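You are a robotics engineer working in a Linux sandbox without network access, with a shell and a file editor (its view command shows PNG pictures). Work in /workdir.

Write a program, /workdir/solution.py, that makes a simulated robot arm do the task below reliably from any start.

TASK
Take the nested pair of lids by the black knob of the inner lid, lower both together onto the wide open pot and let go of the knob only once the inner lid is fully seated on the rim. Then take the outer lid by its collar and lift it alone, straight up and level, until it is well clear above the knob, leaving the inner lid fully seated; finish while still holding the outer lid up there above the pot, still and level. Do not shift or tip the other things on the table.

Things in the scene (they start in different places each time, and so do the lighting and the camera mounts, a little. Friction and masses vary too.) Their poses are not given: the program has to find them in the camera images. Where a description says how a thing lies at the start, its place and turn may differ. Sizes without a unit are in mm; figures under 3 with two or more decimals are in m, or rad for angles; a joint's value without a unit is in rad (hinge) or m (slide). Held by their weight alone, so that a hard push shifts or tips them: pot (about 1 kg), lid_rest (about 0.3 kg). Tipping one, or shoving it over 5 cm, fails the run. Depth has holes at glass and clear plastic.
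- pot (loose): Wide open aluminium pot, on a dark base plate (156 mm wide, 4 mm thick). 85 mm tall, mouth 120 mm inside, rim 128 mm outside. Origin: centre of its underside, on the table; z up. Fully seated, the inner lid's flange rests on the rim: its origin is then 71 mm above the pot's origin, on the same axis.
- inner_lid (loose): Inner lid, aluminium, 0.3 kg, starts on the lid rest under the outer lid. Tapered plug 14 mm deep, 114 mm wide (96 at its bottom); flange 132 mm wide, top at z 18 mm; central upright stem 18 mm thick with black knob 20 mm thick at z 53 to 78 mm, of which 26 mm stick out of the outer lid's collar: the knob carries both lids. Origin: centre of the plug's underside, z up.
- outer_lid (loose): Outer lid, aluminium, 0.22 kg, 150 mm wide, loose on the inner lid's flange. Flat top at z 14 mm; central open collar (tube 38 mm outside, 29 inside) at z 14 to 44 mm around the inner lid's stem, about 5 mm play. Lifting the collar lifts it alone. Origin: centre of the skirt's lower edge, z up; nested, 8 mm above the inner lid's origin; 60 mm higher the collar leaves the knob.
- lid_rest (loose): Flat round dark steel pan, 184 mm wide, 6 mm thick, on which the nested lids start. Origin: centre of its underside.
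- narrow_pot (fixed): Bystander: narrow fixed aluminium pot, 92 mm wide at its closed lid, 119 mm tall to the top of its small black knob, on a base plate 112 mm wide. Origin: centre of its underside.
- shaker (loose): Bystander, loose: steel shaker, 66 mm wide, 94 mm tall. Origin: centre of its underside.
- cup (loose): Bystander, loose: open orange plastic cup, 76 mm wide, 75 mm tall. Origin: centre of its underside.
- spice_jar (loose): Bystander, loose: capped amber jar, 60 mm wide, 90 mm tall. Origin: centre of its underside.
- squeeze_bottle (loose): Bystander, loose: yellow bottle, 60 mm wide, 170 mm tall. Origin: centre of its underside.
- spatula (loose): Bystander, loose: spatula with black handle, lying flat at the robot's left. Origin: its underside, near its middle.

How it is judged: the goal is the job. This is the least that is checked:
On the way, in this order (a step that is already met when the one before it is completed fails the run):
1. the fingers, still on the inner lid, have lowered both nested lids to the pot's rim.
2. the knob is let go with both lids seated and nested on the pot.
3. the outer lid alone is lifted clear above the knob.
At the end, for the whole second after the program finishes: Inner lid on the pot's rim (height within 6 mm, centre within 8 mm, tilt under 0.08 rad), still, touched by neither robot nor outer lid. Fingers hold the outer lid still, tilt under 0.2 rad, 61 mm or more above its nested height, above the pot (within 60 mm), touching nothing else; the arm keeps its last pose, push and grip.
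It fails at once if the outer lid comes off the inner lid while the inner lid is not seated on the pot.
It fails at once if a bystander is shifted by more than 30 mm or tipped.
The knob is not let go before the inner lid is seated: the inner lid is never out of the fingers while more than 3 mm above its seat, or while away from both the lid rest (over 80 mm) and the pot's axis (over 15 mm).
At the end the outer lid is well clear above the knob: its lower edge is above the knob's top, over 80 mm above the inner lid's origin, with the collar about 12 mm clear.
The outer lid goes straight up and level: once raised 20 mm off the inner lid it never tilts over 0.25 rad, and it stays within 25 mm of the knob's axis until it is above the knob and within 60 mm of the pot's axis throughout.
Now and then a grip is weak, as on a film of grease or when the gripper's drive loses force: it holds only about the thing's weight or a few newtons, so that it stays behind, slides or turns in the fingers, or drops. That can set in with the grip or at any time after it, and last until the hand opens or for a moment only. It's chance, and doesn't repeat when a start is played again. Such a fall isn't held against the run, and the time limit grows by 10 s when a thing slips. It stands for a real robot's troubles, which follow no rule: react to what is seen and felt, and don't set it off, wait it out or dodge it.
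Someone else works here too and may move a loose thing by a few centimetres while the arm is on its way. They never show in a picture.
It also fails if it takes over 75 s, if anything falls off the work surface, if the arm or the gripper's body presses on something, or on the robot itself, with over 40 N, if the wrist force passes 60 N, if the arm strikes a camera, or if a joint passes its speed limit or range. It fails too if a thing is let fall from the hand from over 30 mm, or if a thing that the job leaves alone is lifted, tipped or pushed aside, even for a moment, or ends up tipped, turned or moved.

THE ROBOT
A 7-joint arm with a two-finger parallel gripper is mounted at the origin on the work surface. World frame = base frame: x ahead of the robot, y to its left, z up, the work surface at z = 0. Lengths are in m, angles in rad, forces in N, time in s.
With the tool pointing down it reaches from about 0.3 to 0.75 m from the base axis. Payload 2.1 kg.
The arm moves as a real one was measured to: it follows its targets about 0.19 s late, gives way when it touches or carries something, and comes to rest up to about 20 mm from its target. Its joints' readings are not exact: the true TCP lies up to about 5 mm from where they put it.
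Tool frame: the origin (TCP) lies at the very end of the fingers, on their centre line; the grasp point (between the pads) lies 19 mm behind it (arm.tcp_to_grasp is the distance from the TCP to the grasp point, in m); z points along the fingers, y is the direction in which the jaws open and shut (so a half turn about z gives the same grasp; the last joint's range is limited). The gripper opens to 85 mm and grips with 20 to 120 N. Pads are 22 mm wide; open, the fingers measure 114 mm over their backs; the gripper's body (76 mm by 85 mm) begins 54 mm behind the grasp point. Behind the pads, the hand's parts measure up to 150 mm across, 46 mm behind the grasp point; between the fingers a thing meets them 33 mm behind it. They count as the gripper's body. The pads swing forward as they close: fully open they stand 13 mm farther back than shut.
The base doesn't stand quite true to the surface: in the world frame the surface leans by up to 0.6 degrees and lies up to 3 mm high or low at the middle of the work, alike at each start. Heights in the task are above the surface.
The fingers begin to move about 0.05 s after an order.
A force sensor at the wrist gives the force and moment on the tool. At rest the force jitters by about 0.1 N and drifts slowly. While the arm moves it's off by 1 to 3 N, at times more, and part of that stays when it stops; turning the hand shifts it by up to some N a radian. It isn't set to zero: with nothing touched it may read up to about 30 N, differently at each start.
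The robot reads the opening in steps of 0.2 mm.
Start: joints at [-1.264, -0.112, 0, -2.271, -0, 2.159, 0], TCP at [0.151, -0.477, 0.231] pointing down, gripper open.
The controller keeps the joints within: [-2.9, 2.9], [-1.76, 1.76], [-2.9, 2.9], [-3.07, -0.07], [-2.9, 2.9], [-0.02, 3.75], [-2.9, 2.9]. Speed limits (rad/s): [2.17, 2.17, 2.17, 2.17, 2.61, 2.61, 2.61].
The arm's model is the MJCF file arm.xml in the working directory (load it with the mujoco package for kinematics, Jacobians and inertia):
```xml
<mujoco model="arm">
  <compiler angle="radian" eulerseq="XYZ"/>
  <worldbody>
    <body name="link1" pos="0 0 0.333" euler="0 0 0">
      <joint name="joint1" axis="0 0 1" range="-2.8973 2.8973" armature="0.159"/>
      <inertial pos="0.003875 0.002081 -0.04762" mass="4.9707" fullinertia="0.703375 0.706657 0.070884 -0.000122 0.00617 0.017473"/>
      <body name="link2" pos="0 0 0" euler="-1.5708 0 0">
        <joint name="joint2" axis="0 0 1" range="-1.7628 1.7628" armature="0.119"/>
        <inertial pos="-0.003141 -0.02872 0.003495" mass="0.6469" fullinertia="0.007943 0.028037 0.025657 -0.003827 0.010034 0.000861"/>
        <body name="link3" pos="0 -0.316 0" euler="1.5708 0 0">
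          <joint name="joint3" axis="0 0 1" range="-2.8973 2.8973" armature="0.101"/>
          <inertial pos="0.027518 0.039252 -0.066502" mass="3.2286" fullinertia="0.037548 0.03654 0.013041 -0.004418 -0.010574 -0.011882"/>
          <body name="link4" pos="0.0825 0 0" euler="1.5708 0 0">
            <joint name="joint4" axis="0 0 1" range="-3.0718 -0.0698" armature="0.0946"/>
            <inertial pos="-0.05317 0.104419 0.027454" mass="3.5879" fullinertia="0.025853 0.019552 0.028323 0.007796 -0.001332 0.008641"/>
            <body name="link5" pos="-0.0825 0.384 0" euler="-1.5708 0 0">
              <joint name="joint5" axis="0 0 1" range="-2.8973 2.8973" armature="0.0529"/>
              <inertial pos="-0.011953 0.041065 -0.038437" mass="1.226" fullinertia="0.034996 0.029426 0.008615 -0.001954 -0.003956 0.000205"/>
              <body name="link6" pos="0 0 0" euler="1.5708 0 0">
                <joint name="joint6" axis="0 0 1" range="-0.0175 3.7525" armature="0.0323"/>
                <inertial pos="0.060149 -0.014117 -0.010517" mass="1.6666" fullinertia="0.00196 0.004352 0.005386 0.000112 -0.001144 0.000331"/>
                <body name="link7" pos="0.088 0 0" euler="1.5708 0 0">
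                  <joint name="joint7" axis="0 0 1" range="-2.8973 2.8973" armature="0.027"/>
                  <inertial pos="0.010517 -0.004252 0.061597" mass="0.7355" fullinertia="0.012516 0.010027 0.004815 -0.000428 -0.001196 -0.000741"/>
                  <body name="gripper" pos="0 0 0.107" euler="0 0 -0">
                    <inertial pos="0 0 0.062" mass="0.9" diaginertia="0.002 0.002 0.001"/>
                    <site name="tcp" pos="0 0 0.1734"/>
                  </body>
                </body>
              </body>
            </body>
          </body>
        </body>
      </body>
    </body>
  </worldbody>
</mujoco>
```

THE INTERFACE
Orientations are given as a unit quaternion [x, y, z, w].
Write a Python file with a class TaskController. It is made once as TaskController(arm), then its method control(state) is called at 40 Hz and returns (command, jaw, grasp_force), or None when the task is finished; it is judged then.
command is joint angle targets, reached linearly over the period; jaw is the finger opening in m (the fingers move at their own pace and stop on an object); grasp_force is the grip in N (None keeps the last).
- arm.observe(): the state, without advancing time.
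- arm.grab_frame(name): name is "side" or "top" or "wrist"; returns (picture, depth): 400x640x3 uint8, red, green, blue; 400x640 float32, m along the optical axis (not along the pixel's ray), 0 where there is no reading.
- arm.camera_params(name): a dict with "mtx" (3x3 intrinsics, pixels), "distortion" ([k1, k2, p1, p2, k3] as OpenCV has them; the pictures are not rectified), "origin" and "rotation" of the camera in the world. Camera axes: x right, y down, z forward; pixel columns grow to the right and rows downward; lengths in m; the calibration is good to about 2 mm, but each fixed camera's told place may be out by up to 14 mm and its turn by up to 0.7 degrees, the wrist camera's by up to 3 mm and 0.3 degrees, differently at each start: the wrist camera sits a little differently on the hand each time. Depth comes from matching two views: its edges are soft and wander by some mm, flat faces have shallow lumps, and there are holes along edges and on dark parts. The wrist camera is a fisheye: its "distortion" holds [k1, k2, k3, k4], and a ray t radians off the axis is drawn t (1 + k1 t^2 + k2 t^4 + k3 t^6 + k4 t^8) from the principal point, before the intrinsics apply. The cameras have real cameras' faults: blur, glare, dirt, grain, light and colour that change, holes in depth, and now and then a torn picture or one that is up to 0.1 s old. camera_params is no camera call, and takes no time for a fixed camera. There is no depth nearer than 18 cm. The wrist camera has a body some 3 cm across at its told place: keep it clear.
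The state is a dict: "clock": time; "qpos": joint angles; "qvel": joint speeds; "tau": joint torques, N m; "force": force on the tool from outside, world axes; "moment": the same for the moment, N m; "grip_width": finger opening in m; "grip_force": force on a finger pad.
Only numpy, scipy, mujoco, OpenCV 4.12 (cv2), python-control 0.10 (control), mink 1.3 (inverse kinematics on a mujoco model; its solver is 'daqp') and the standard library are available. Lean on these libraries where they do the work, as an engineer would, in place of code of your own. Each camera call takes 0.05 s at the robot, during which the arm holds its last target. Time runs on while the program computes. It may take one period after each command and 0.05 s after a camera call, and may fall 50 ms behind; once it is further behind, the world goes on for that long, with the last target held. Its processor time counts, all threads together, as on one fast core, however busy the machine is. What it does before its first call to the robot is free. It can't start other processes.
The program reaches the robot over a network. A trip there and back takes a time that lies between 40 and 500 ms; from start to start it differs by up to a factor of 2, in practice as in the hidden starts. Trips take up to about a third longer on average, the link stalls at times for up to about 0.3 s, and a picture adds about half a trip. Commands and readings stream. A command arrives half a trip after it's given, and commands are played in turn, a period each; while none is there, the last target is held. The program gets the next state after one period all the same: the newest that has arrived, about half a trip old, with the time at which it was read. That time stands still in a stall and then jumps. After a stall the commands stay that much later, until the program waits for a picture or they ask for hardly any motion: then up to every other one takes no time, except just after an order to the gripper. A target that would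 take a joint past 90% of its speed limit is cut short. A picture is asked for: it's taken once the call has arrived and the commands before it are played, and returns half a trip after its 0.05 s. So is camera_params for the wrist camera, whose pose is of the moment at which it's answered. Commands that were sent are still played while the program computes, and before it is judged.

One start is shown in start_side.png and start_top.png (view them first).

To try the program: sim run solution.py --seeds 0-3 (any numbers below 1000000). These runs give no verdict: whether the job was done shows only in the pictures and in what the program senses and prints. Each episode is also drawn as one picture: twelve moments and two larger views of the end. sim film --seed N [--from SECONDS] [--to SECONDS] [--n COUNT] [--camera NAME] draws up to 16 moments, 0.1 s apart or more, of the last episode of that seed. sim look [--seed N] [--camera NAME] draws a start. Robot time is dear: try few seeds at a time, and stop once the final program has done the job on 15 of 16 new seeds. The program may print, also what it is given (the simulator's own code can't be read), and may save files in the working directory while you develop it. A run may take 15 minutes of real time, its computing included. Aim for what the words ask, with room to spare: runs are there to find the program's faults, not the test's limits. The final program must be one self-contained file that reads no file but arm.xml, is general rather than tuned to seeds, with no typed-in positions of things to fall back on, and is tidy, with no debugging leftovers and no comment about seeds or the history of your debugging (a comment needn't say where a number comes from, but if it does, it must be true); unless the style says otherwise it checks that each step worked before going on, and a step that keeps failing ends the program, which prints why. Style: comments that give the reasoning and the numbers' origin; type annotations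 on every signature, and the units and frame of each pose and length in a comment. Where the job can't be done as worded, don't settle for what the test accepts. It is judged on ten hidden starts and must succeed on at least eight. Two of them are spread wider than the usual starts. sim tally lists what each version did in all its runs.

```bash
cd /workdir; ls -la; sim --help; nproc; python -c "import sys;print(sys.version)"
```

View /workdir/start_side.png

View /workdir/start_top.png

```text
total 516
drwxr-xr-x  3 agent agent   4096 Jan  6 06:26 .
drwxr-xr-x 23 root  root    4096 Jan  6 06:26 ..
-rw-r--r--  1 agent agent   2533 Jan  1  1970 arm.xml
drwxr-xr-x  2 agent agent   4096 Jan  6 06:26 pics
-rw-r--r--  1 agent agent 269232 Jan  1  1970 start_side.png
-rw-r--r--  1 agent agent 240301 Jan  1  1970 start_top.png
usage: sim [-h] {run,look,film,tally} ...

positional arguments:
  {run,look,film,tally}

options:
  -h, --help            show this help message and exit
4
3.13.15 (main, Aug  5 2026, 12:25:43) [GCC 15.3.0]
```

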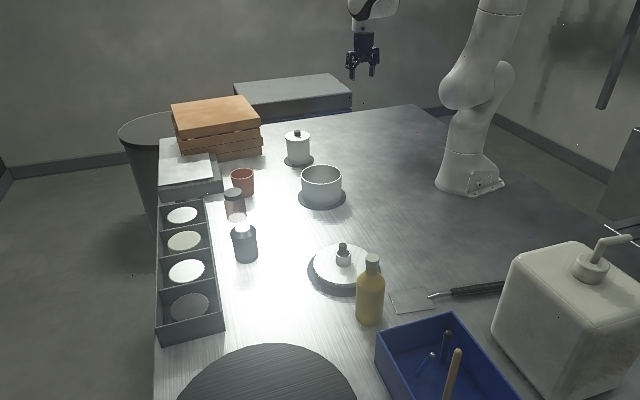

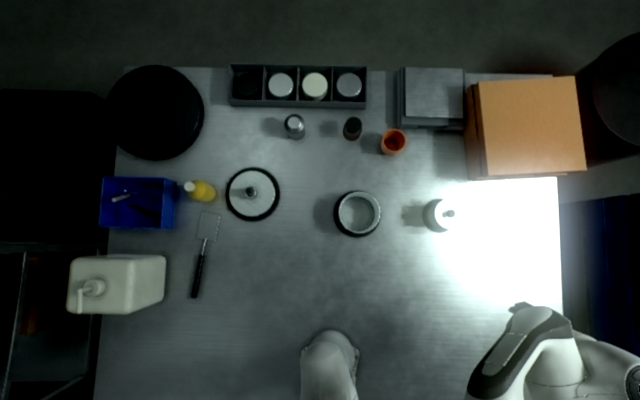

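```bash
cd /workdir; for c in run look film tally; do sim $c --help; done; ls pics; sim tally; python -c "import matplotlib; print(matplotlib.__version__)"; pip list 2>/dev/null
```

```text
usage: sim run [-h] [--seeds SEEDS] [--film] program

positional arguments:
  program

options:
  -h, --help     show this help message and exit
  --seeds SEEDS
  --film
usage: sim look [-h] [--seed SEED] [--camera CAMERA]

options:
  -h, --help       show this help message and exit
  --seed SEED
  --camera CAMERA
usage: sim film [-h] [--seed SEED] [--from START] [--to STOP] [--n N]
                [--camera CAMERA]

options:
  -h, --help       show this help message and exit
  --seed SEED
  --from START
  --to STOP
  --n N
  --camera CAMERA
usage: sim tally [-h] [program]

positional arguments:
  program

options:
  -h, --help  show this help message and exit
no runs yet
3.11.2
```

```bash
cd /workdir; for s in 1 2 3 4 5 6; do sim look --seed $s --camera top; done; sim look --seed 1 --camera wrist; ls pics
```

```text
picture: /workdir/pics/look_1.png
picture: /workdir/pics/look_2.png
picture: /workdir/pics/look_3.png
picture: /workdir/pics/look_4.png
picture: /workdir/pics/look_5.png
picture: /workdir/pics/look_6.png
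picture: /workdir/pics/look_7.png
look_1.png
look_2.png
look_3.png
look_4.png
look_5.png
look_6.png
look_7.png
```

```bash
cd /workdir; python -c "
import cv2,numpy as np
im=[cv2.imread(f'pics/look_{i}.png') for i in range(1,8)]
print([i.shape for i in im])
im.append(im[-1]*0)
cv2.imwrite('m.png',np.vstack([np.hstack(im[i:i+2]) for i in range(0,8,2)]))"
```

View /workdir/m.png

```text
[(400, 640, 3), (400, 640, 3), (400, 640, 3), (400, 640, 3), (400, 640, 3), (400, 640, 3), (400, 640, 3)]
```

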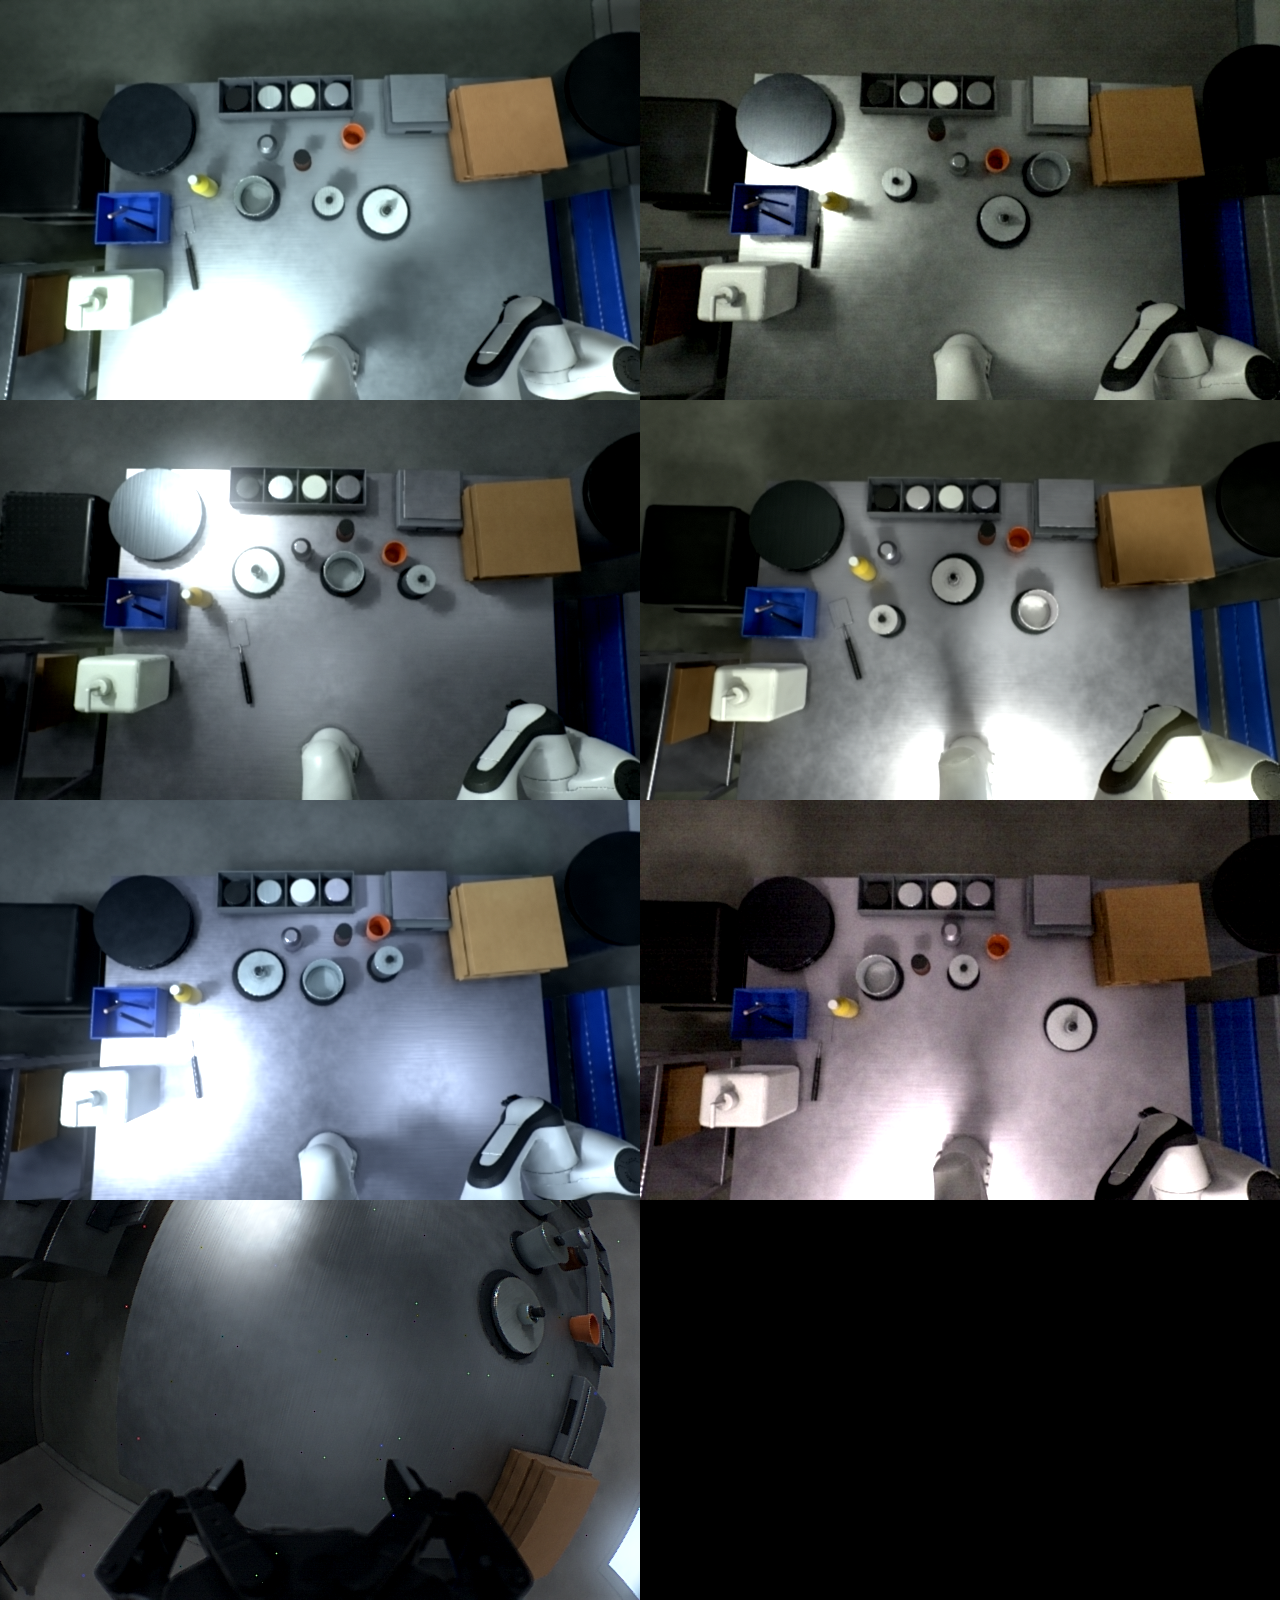

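```bash
cd /workdir; mkdir -p data; cat > probe.py <<'E'
import numpy as np, mujoco, pickle, time, os
from scipy.spatial.transform import Rotation as Ro
class TaskController:
    def __init__(s, arm):
        s.arm=arm; s.m=mujoco.MjModel.from_xml_path('arm.xml'); s.d=mujoco.MjData(s.m)
        s.log=[]; s.fr=[]; s.g=s.run(); s.jaw=0.085
        print([a for a in dir(arm) if not a.startswith('_')], arm.tcp_to_grasp)
    def fk(s,q):
        s.d.qpos[:]=q; mujoco.mj_kinematics(s.m,s.d); mujoco.mj_comPos(s.m,s.d)
        return s.d.site_xpos[0].copy(), s.d.site_xmat[0].reshape(3,3).copy()
    def ik(s,p,R,q):
        q=q.copy()
        for i in range(50):
            a,B=s.fk(q); e=np.r_[p-a,Ro.from_matrix(R@B.T).as_rotvec()]
            J=np.zeros((6,7)); mujoco.mj_jacSite(s.m,s.d,J[:3],J[3:],0)
            J[:,2]=0
            q+=np.linalg.pinv(J)@e*.7
        return q
    def grab(s,n):
        t0=s.arm.observe()['clock']
        a,b=s.arm.grab_frame(n); t1=s.arm.observe()['clock']; c=s.arm.camera_params(n); st=s.arm.observe()
        print(n,t0,t1,st['clock'])
        s.fr.append((n,a,b,c,st))
    def mv(s,p,yaw,T):
        R=Ro.from_euler('z',yaw).as_matrix()@np.diag([1,-1,-1.])
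        q1=s.ik(np.array(p),R,s.q); q0=s.q
        n=int(T*40)
        for i in range(1,n+1):
            u=i/n; u=u**3*(10-15*u+6*u*u); s.q=q0+(q1-q0)*u; yield
        for i in range(60): yield
        a,B=s.fk(s.st['qpos']); print(p,np.round((a-p)*1000,1),Ro.from_matrix(R@B.T).as_rotvec().round(4),(s.st['qpos']-q1).round(4),s.st['force'].round(1))
    def run(s):
        s.q=np.array(s.st['qpos']); print(s.st, s.fk(s.q))
        for n in('top','side','wrist','top'): s.grab(n); yield
        print([f[3] for f in s.fr])
        for p,y in (([.3,-.3,.3],-.8),([.45,-.25,.25],-.5),([.45,0,.25],0),([.45,.22,.25],.4)):
            yield from s.mv(p,y,1.8)
            s.grab('wrist'); yield
        s.grab('top'); s.grab('side')
        s.jaw=0.0
        for i in range(50): yield
        s.grab('wrist')
        pickle.dump((s.fr,s.log),open(f'data/p_{time.time():.0f}_{os.getpid()}.pkl','wb'))
    def control(s,st):
        s.st=st
        try: next(s.g)
        except StopIteration: return None
        s.log.append((st,s.q.copy(),s.jaw))
        return s.q,s.jaw,40
E
sim run probe.py --seeds 0-1; ls data
```

```text
seed 0: ran (19.68 s)
  peaks (forces smoothed over 0.04 s; joint_speed as a share of its limit): {'wrist_N': 0.9, 'joint_speed': 0.25}
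  printed:
    ['PlanningError', 'camera_params', 'grab_frame', 'observe', 'tcp_to_grasp'] 0.0187
    {'clock': 0.0, 'qpos': array([-1.26401053e+00, -1.07412554e-01,  2.02844000e-05, -2.27424415e+00,
           -1.28994721e-07,  2.15871439e+00,  1.99595653e-05]), 'qvel': array([-0.00089737, -0.00095905, -0.00014157, -0.00104436,  0.00018765,
            0.00088236,  0.00055603]), 'tau': array([ -0.17930132, -27.10298557,  -0.24855322,  23.33552708,
             0.57583163,   2.72579498,   0.05549546]), 'force': array([  5.57353664,  10.7392191 , -17.98990621]), 'moment': array([ 0.35067786, -0.01013997,  0.10038387]), 'grip_force': 0.0, 'grip_width': 0.085358} (array([ 0.15039739, -0.47471247,  0.22762814]), array([[ 3.01987149e-01, -9.53308856e-01, -2.44671140e-03],
           [-9.53277438e-01, -3.01997061e-01,  7.73958543e-03],
           [-8.11711499e-03, -4.86057253e-06, -9.99967056e-01]]))
    top 0.0 0.1833 0.1833
    side 0.2083 0.5 0.5
    wrist 0.5417 0.825 0.9667
    top 0.9833 1.225 1.225
    [{'mtx': array([[355.35555556,   0.        , 319.5       ],
           [  0.        , 355.35555556, 199.5       ],
           [  0.        ,   0.        ,   1.        ]]), 'distortion': array([-0.05,  0.06,  0.  ,  0.  ,  0.  ]), 'origin': array([0.37517546, 0.02084645, 1.17564146]), 'rotation': array([-0.70124176,  0.71035522, -0.04372443,  0.04175684])}, {'mtx': array([[399.5,   0. , 321.1],
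           [  0. , 399.5, 208.5],
           [  0. ,   0. ,   1. ]]), 'distortion': array([0.0338, 0.    , 0.    , 0.    , 0.    ]), 'origin': array([0.76792221, 0.93600361, 0.66304796]), 'rotation': array([ 0.11077678,  0.87377521, -0.46840545, -0.06958242])}, {'mtx': array([[247.696,   0.   , 322.44 ],
           [  0.   , 247.84 , 220.308],
           [  0.   ,   0.   ,   1.   ]]), 'distortion': array([-0.02382,  0.00268, -0.0012 , -0.0003 ]), 'origin': array([ 0.13207546, -0.41057163,  0.3675278 ]), 'rotation': array([0.98035436, 0.15137844, 0.02010834, 0.12484209])}, {'mtx': array([[355.35555556,   0.        , 319.5       ],
           [  0.        , 355.35555556, 199.5       ],
           [  0.        ,   0.        ,   1.        ]]), 'distortion': array([-0.05,  0.06,  0.  ,  0.  ,  0.  ]), 'origin': array([0.37517546, 0.02084645, 1.17564146]), 'rotation': array([-0.70124176,  0.71035522, -0.04372443,  0.04175684])}]
    [0.3, -0.3, 0.3] [ 1.3 -4.  -6.8] [-0.0045 -0.0092 -0.0055] [-0.0126  0.0244  0.009   0.0061 -0.      0.0086 -0.0096] [  4.1  10.8 -18.1]
    wrist 4.575 4.8167 4.9583
    [0.45, -0.25, 0.25] [-8.7  4.1 -5.8] [-0.0094 -0.0189  0.0133] [-0.0102 -0.0068  0.009  -0.0185 -0.     -0.0094  0.0121] [  3.7  10.7 -18. ]
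    wrist 8.2667 8.5167 8.675
    [0.45, 0, 0.25] [-1.  -1.3 -6.2] [ 0.0024 -0.0313  0.0072] [-0.0117  0.0279  0.0095  0.0179  0.     -0.0213  0.0047] [  2.8   9.4 -18.1]
    wrist 12.0083 12.2583 12.4167
    [0.45, 0.22, 0.25] [-7.4 -6.1 -5.7] [ 0.0089 -0.0156 -0.0084] [-0.0137 -0.0083  0.0095 -0.0205  0.     -0.0058 -0.0126] [  2.5   8.2 -18. ]
    wrist 15.7417 16.0 16.15
    top 16.1667 16.4 16.4
    side 16.4 16.675 16.675
    wrist 17.925 18.1583 18.3167
seed 1: ran (20.0 s)
  peaks (forces smoothed over 0.04 s; joint_speed as a share of its limit): {'wrist_N': 0.98, 'joint_speed': 0.25}
  printed:
    ['PlanningError', 'camera_params', 'grab_frame', 'observe', 'tcp_to_grasp'] 0.0187
    {'clock': 0.0, 'qpos': array([-1.26399769e+00, -1.07400787e-01,  2.37882335e-06, -2.27425693e+00,
            3.49795622e-06,  2.15874835e+00, -5.41829415e-06]), 'qvel': array([-0.00074957, -0.0005837 ,  0.00178672, -0.00017   ,  0.00031452,
            0.00011518,  0.00084559]), 'tau': array([ -0.1742204 , -27.06517868,  -0.23037807,  23.38053196,
             0.60950954,   2.74031548,   0.0549035 ]), 'force': array([  1.60667429, -10.21884468,  -4.63842348]), 'moment': array([ 0.0254113 , -0.01850277,  0.03046436]), 'grip_force': 0.0, 'grip_width': 0.085358} (array([ 0.15039672, -0.47471565,  0.22761944]), array([[ 3.02004731e-01, -9.53303306e-01, -2.43912304e-03],
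           [-9.53271948e-01, -3.02014581e-01,  7.73211467e-03],
           [-8.10770120e-03, -9.98764098e-06, -9.99967132e-01]]))
    top 0.0 0.1917 0.1917
    side 0.2167 0.45 0.45
    wrist 0.475 0.8083 0.9583
    top 1.0167 1.2917 1.2917
    [{'mtx': array([[355.35555556,   0.        , 319.5       ],
           [  0.        , 355.35555556, 199.5       ],
           [  0.        ,   0.        ,   1.        ]]), 'distortion': array([-0.05,  0.06,  0.  ,  0.  ,  0.  ]), 'origin': array([0.34768695, 0.03444986, 1.19017296]), 'rotation': array([-0.69841411,  0.71269247, -0.04391155,  0.04856907])}, {'mtx': array([[399.5,   0. , 321.1],
           [  0. , 399.5, 208.5],
           [  0. ,   0. ,   1. ]]), 'distortion': array([0.0338, 0.    , 0.    , 0.    , 0.    ]), 'origin': array([0.76761927, 0.94951247, 0.67841602]), 'rotation': array([ 0.13393124,  0.87173961, -0.46760258, -0.05899409])}, {'mtx': array([[247.696,   0.   , 322.44 ],
           [  0.   , 247.84 , 220.308],
           [  0.   ,   0.   ,   1.   ]]), 'distortion': array([-0.02382,  0.00268, -0.0012 , -0.0003 ]), 'origin': array([ 0.1320742 , -0.41057094,  0.36752425]), 'rotation': array([0.98035541, 0.15137846, 0.02010707, 0.12483408])}, {'mtx': array([[355.35555556,   0.        , 319.5       ],
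           [  0.        , 355.35555556, 199.5       ],
           [  0.        ,   0.        ,   1.        ]]), 'distortion': array([-0.05,  0.06,  0.  ,  0.  ,  0.  ]), 'origin': array([0.34768695, 0.03444986, 1.19017296]), 'rotation': array([-0.69841411,  0.71269247, -0.04391155,  0.04856907])}]
    [0.3, -0.3, 0.3] [ 1.3 -4.  -6.8] [-0.0045 -0.0092 -0.0055] [-0.0126  0.0244  0.0091  0.0062 -0.      0.0087 -0.0096] [ 2.2 -9.2 -5. ]
    wrist 4.6083 4.8917 5.05
    [0.45, -0.25, 0.25] [-8.7  4.1 -5.8] [-0.0094 -0.0189  0.0133] [-0.0102 -0.0068  0.009  -0.0185  0.     -0.0094  0.0121] [ 2.1 -9.1 -4.5]
    wrist 8.3833 8.6667 8.8333
    [0.45, 0, 0.25] [-1.  -1.6 -6.3] [ 0.0024 -0.0315  0.0078] [-0.0124  0.0281  0.0096  0.018   0.     -0.0213  0.0047] [ 2.5 -8.3 -4.8]
    wrist 12.1667 12.4417 12.5833
    [0.45, 0.22, 0.25] [-7.4 -6.1 -5.7] [ 0.0089 -0.0156 -0.0084] [-0.0138 -0.0083  0.0096 -0.0205  0.     -0.0058 -0.0127] [ 1.9 -7.5 -4.8]
    wrist 15.925 16.2333 16.375
    top 16.3917 16.675 16.675
    side 16.675 16.975 16.975
    wrist 18.225 18.4833 18.6333
seed 0 drawn, picture: /workdir/pics/film_2_0.png
seed 1 drawn, picture: /workdir/pics/film_2_1.png
2 run
p_1799216876_1350.pkl
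p_1799216877_1349.pkl
```

```bash
cd /workdir; cat > v.py <<'E'
import pickle,glob,cv2,numpy as np,sys
f=sorted(glob.glob('data/p_*'))
fr,log=pickle.load(open(f[0],'rb'))
def dv(d,lo,hi):
    c=cv2.applyColorMap(np.clip((d-lo)/(hi-lo)*255,0,255).astype('u1'),cv2.COLORMAP_TURBO); c[d==0]=0; return c
rows=[]
for i,lo,hi in ((0,1.0,1.3),(5,.18,.5),(6,.18,.5),(10,.18,.5)):
    rows.append(np.hstack([fr[i][1][...,::-1],dv(fr[i][2],lo,hi)]))
cv2.imwrite('m.png',np.vstack(rows))
import matplotlib.pyplot as plt
t=np.array([l[0]['clock'] for l in log]);q=np.array([l[0]['qpos'] for l in log]);c=np.array([l[1] for l in log])
fig,a=plt.subplots(4,2,figsize=(16,12));a=a.ravel()
for j in range(7): a[j].plot(t,(q-c)[:,j]); a[j].set_ylim(-.05,.05);a[j].grid()
a[7].plot(t,[l[0]['force']-log[0][0]['force'] for l in log]);plt.savefig('m2.png')
print([round(l[0]['grip_width'],4) for l in log[-50:]])
E
python v.py
```

View /workdir/m.png

View /workdir/m2.png

```text
[0.085, 0.085, 0.085, 0.085, 0.085, 0.085, 0.085, 0.085, 0.0844, 0.0804, 0.0772, 0.0739, 0.0704, 0.067, 0.067, 0.0646, 0.061, 0.0524, 0.0486, 0.0486, 0.0448, 0.041, 0.0344, 0.0344, 0.0344, 0.0237, 0.0184, 0.0144, 0.0106, 0.0055, 0.0016, 0.0009, 0.0002, 0.0, 0.0, 0.0, 0.0, 0.0, 0.0, 0.0, 0.0, 0.0, 0.0, 0.0, 0.0, 0.0, 0.0, 0.0, 0.0, 0.0]
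```

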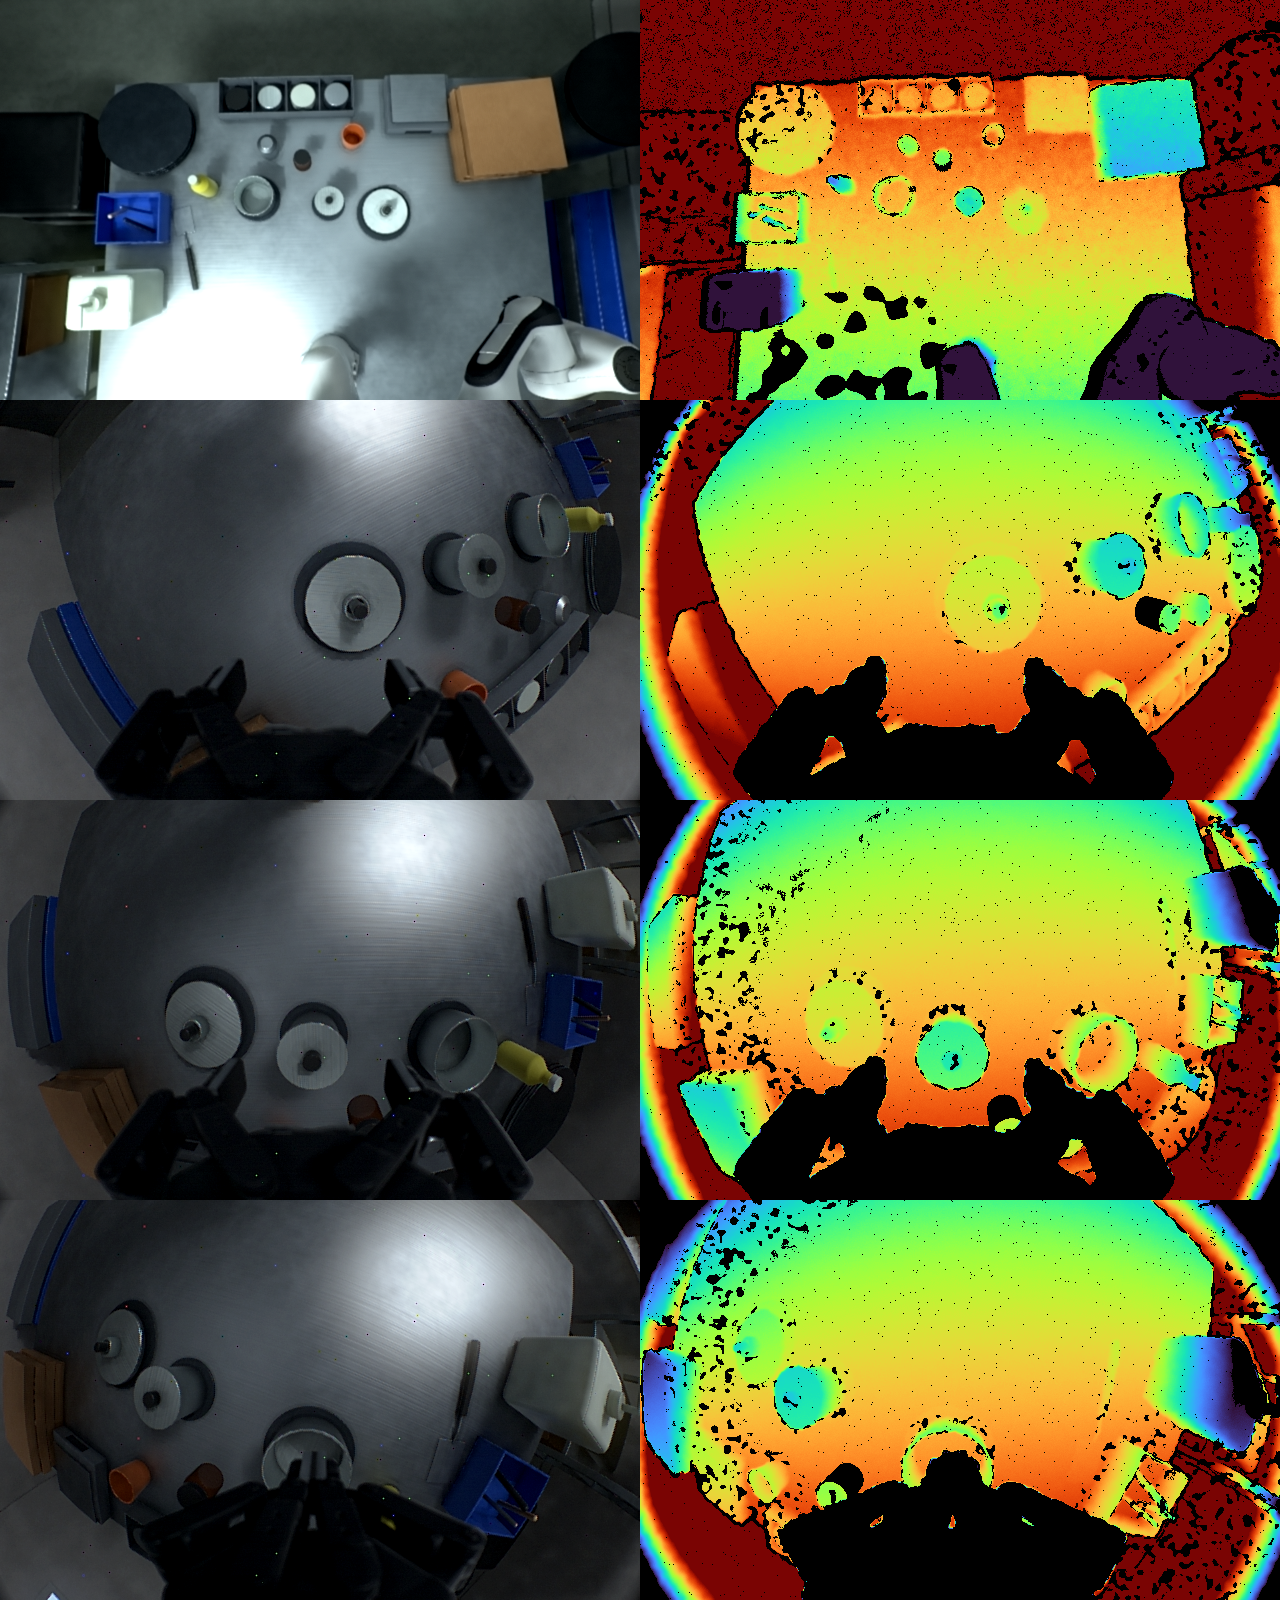

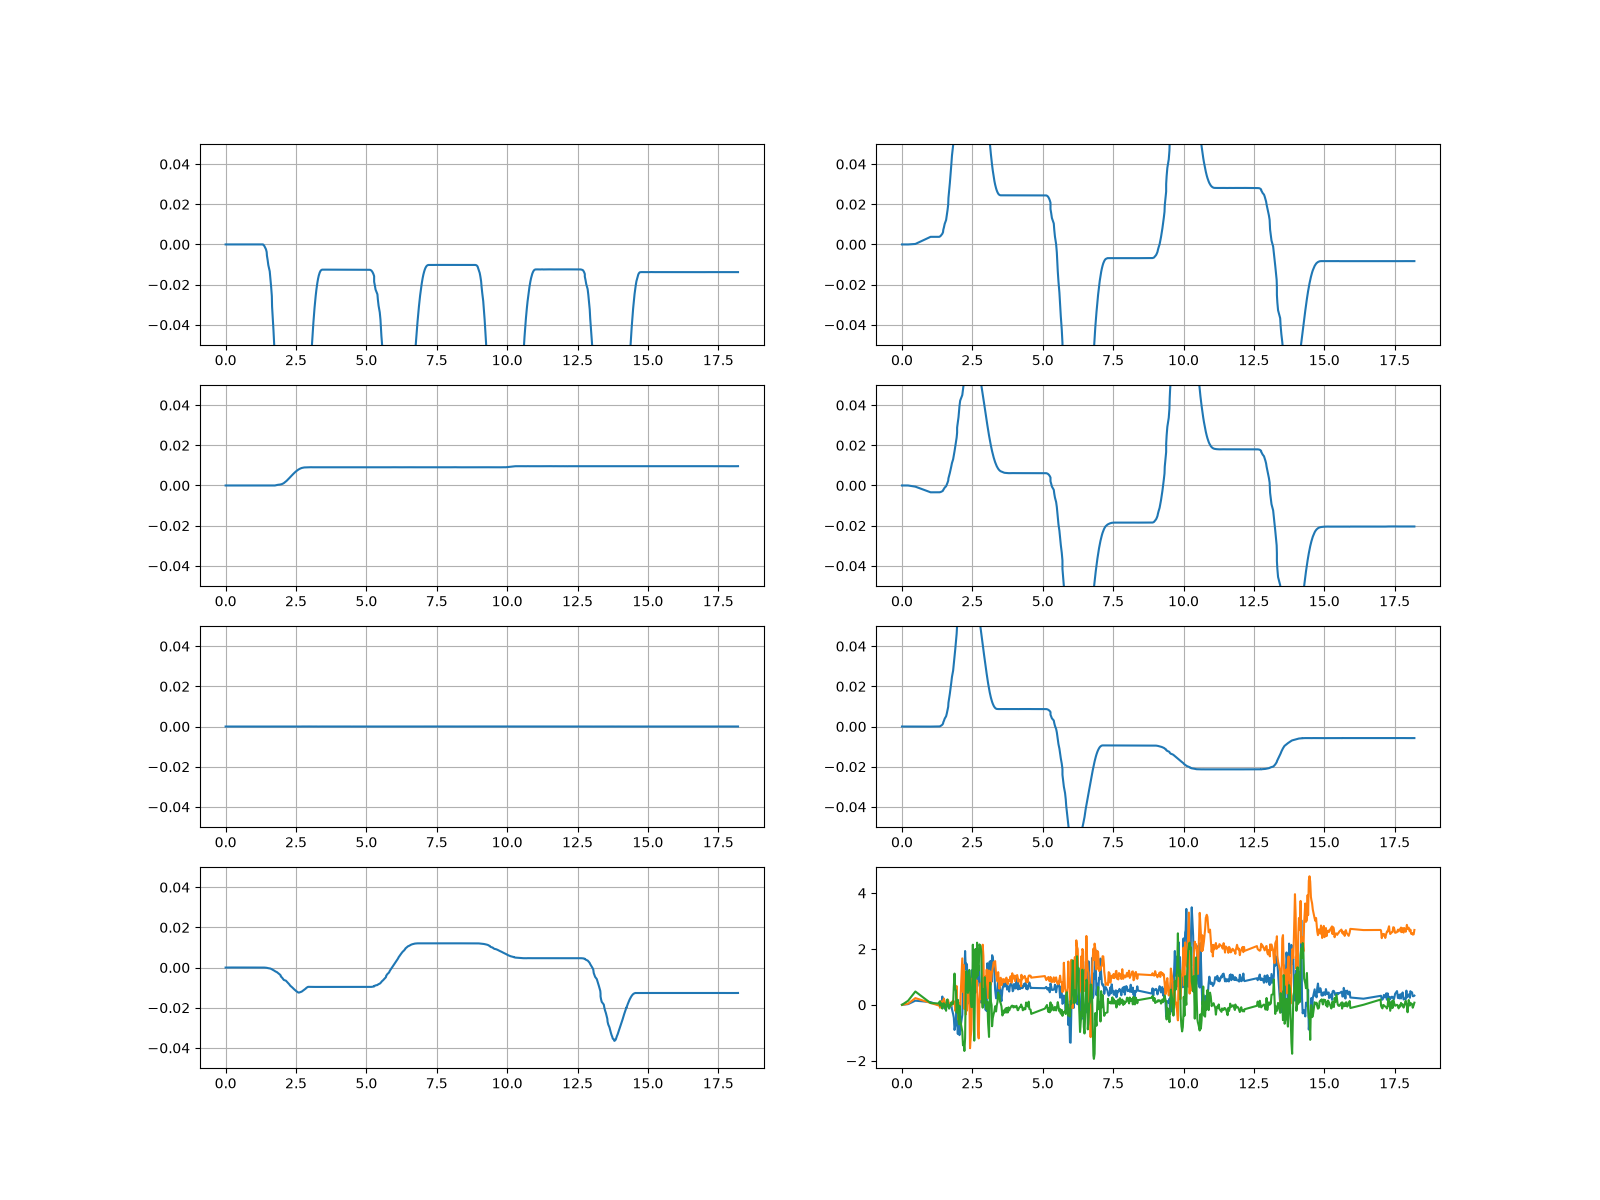

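```bash
cd /workdir; cat > id.py <<'E'
import pickle,glob,cv2,numpy as np,mujoco
from scipy.spatial.transform import Rotation as Ro
import matplotlib.pyplot as plt
np.set_printoptions(precision=4,suppress=True,linewidth=160)
m=mujoco.MjModel.from_xml_path('arm.xml');d=mujoco.MjData(m)
for f in sorted(glob.glob('data/p_*')):
    fr,log=pickle.load(open(f,'rb'))
    for n,a,b,c,st in fr:
        if n!='wrist':continue
        d.qpos[:]=st['qpos'];mujoco.mj_forward(m,d);p=d.site_xpos[0];R=d.site_xmat[0].reshape(3,3)
        print(R.T@(c['origin']-p),Ro.from_matrix(R.T@Ro.from_quat(c['rotation']).as_matrix()).as_quat())
t=np.array([l[0]['clock'] for l in log]);q=np.array([l[0]['qpos'] for l in log]);c=np.array([l[1] for l in log])
v=np.array([l[0]['qvel'] for l in log]);tau=np.array([l[0]['tau'] for l in log])
G=[]
for x in q: d.qpos[:]=x;d.qvel[:]=0;mujoco.mj_forward(m,d);G.append(d.qfrc_bias.copy())
G=np.array(G)
fig,a=plt.subplots(7,2,figsize=(18,16))
for j in range(7): a[j,0].plot((tau-G)[:,j]); a[j,0].grid(); a[j,1].plot((c-q)[:,j]);a[j,1].plot(v[:,j]*.19);a[j,1].grid()
plt.tight_layout();plt.savefig('m2.png')
print(np.diff(t)[:80])
for i in (130,262,395,528):
    d.qpos[:]=q[i];mujoco.mj_forward(m,d);J=np.zeros((6,7)); mujoco.mj_jacSite(m,d,J[:3],J[3:],0)
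    e=c[i]-q[i];print(e,(tau-G)[i])
    for kx,kr in((400,15),(750,15)):
      K=np.diag([40,30,50,25,35,25,10])+J.T@np.diag([kx]*3+[kr]*3)@J;print('   ',K@e)
E
python id.py
```

View /workdir/m2.png

```text
[-0.067  -0.0019 -0.1423] [-0.0942  0.0953 -0.7006  0.7009]
[-0.067  -0.0019 -0.1423] [-0.0942  0.0953 -0.7006  0.7009]
[-0.067  -0.0019 -0.1423] [-0.0942  0.0953 -0.7006  0.7009]
[-0.067  -0.0019 -0.1423] [-0.0942  0.0953 -0.7006  0.7009]
[-0.067  -0.0019 -0.1423] [-0.0942  0.0953 -0.7006  0.7008]
[-0.067  -0.0019 -0.1423] [-0.0942  0.0953 -0.7006  0.7009]
[-0.067  -0.0019 -0.1423] [-0.0942  0.0953 -0.7006  0.7009]
[-0.067  -0.0019 -0.1423] [-0.0942  0.0953 -0.7006  0.7009]
[-0.067  -0.0019 -0.1423] [-0.0942  0.0953 -0.7006  0.7009]
[-0.067  -0.0019 -0.1423] [-0.0942  0.0953 -0.7006  0.7009]
[-0.067  -0.0019 -0.1423] [-0.0942  0.0953 -0.7006  0.7009]
[-0.067  -0.0019 -0.1423] [-0.0942  0.0953 -0.7006  0.7009]
[0.2083 0.3334 0.4416 0.2667 0.0167 0.025  0.0416 0.025  0.0417 0.025  0.025  0.025  0.     0.025  0.025  0.0333 0.025  0.0334 0.025  0.0166 0.025  0.0417
 0.025  0.0083 0.0084 0.025  0.05   0.025  0.0083 0.025  0.025  0.0333 0.025  0.0334 0.025  0.0166 0.025  0.0167 0.0083 0.025  0.0584 0.025  0.     0.025
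 0.025  0.05   0.0166 0.     0.025  0.025  0.0584 0.0333 0.025  0.     0.0167 0.025  0.0583 0.0167 0.025  0.025  0.0083 0.025  0.0333 0.025  0.0334 0.025
 0.025  0.0333 0.025  0.0083 0.025  0.0334 0.025  0.025  0.0166 0.025  0.0334 0.025  0.0083 0.0167]
[ 0.0126 -0.0244 -0.009  -0.0061  0.     -0.0086  0.0096] [ 0.6351 -2.241  -0.3927  0.8267  0.1702 -0.0686  0.1815]
    [ 0.7439 -1.9863 -0.2602  0.739   0.243  -0.2521  0.1792]
    [ 1.028  -2.958  -0.0094  1.3929  0.3882 -0.4107  0.1792]
[ 0.0102  0.0068 -0.009   0.0185  0.      0.0094 -0.0121] [ 0.681  -1.0615 -0.2202  2.3688 -0.0258  1.0084 -0.29  ]
    [ 0.7507 -1.6041 -0.116   3.3976 -0.0326  1.8283 -0.32  ]
    [ 0.8759 -2.9107  0.0054  5.6896  0.0162  2.9452 -0.32  ]
[ 0.0117 -0.0279 -0.0095 -0.0178  0.      0.0213 -0.0047] [ 0.733  -2.5939 -0.2101  0.7364 -0.0575  1.072  -0.1306]
    [ 0.8077 -2.4582 -0.1697  1.3218  0.0744  1.3244 -0.1551]
    [ 1.011  -3.4666  0.0146  2.4568  0.1632  1.6055 -0.1551]
[ 0.0137  0.0083 -0.0095  0.0205 -0.      0.0058  0.0127] [ 0.9113 -0.8348 -0.1302  2.4085  0.176   0.8569  0.2333]
    [ 0.8639 -1.4707 -0.1772  3.3582  0.256   1.6568  0.2515]
    [ 1.2498 -2.7394  0.194   5.6127  0.4097  2.7446  0.2515]
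```

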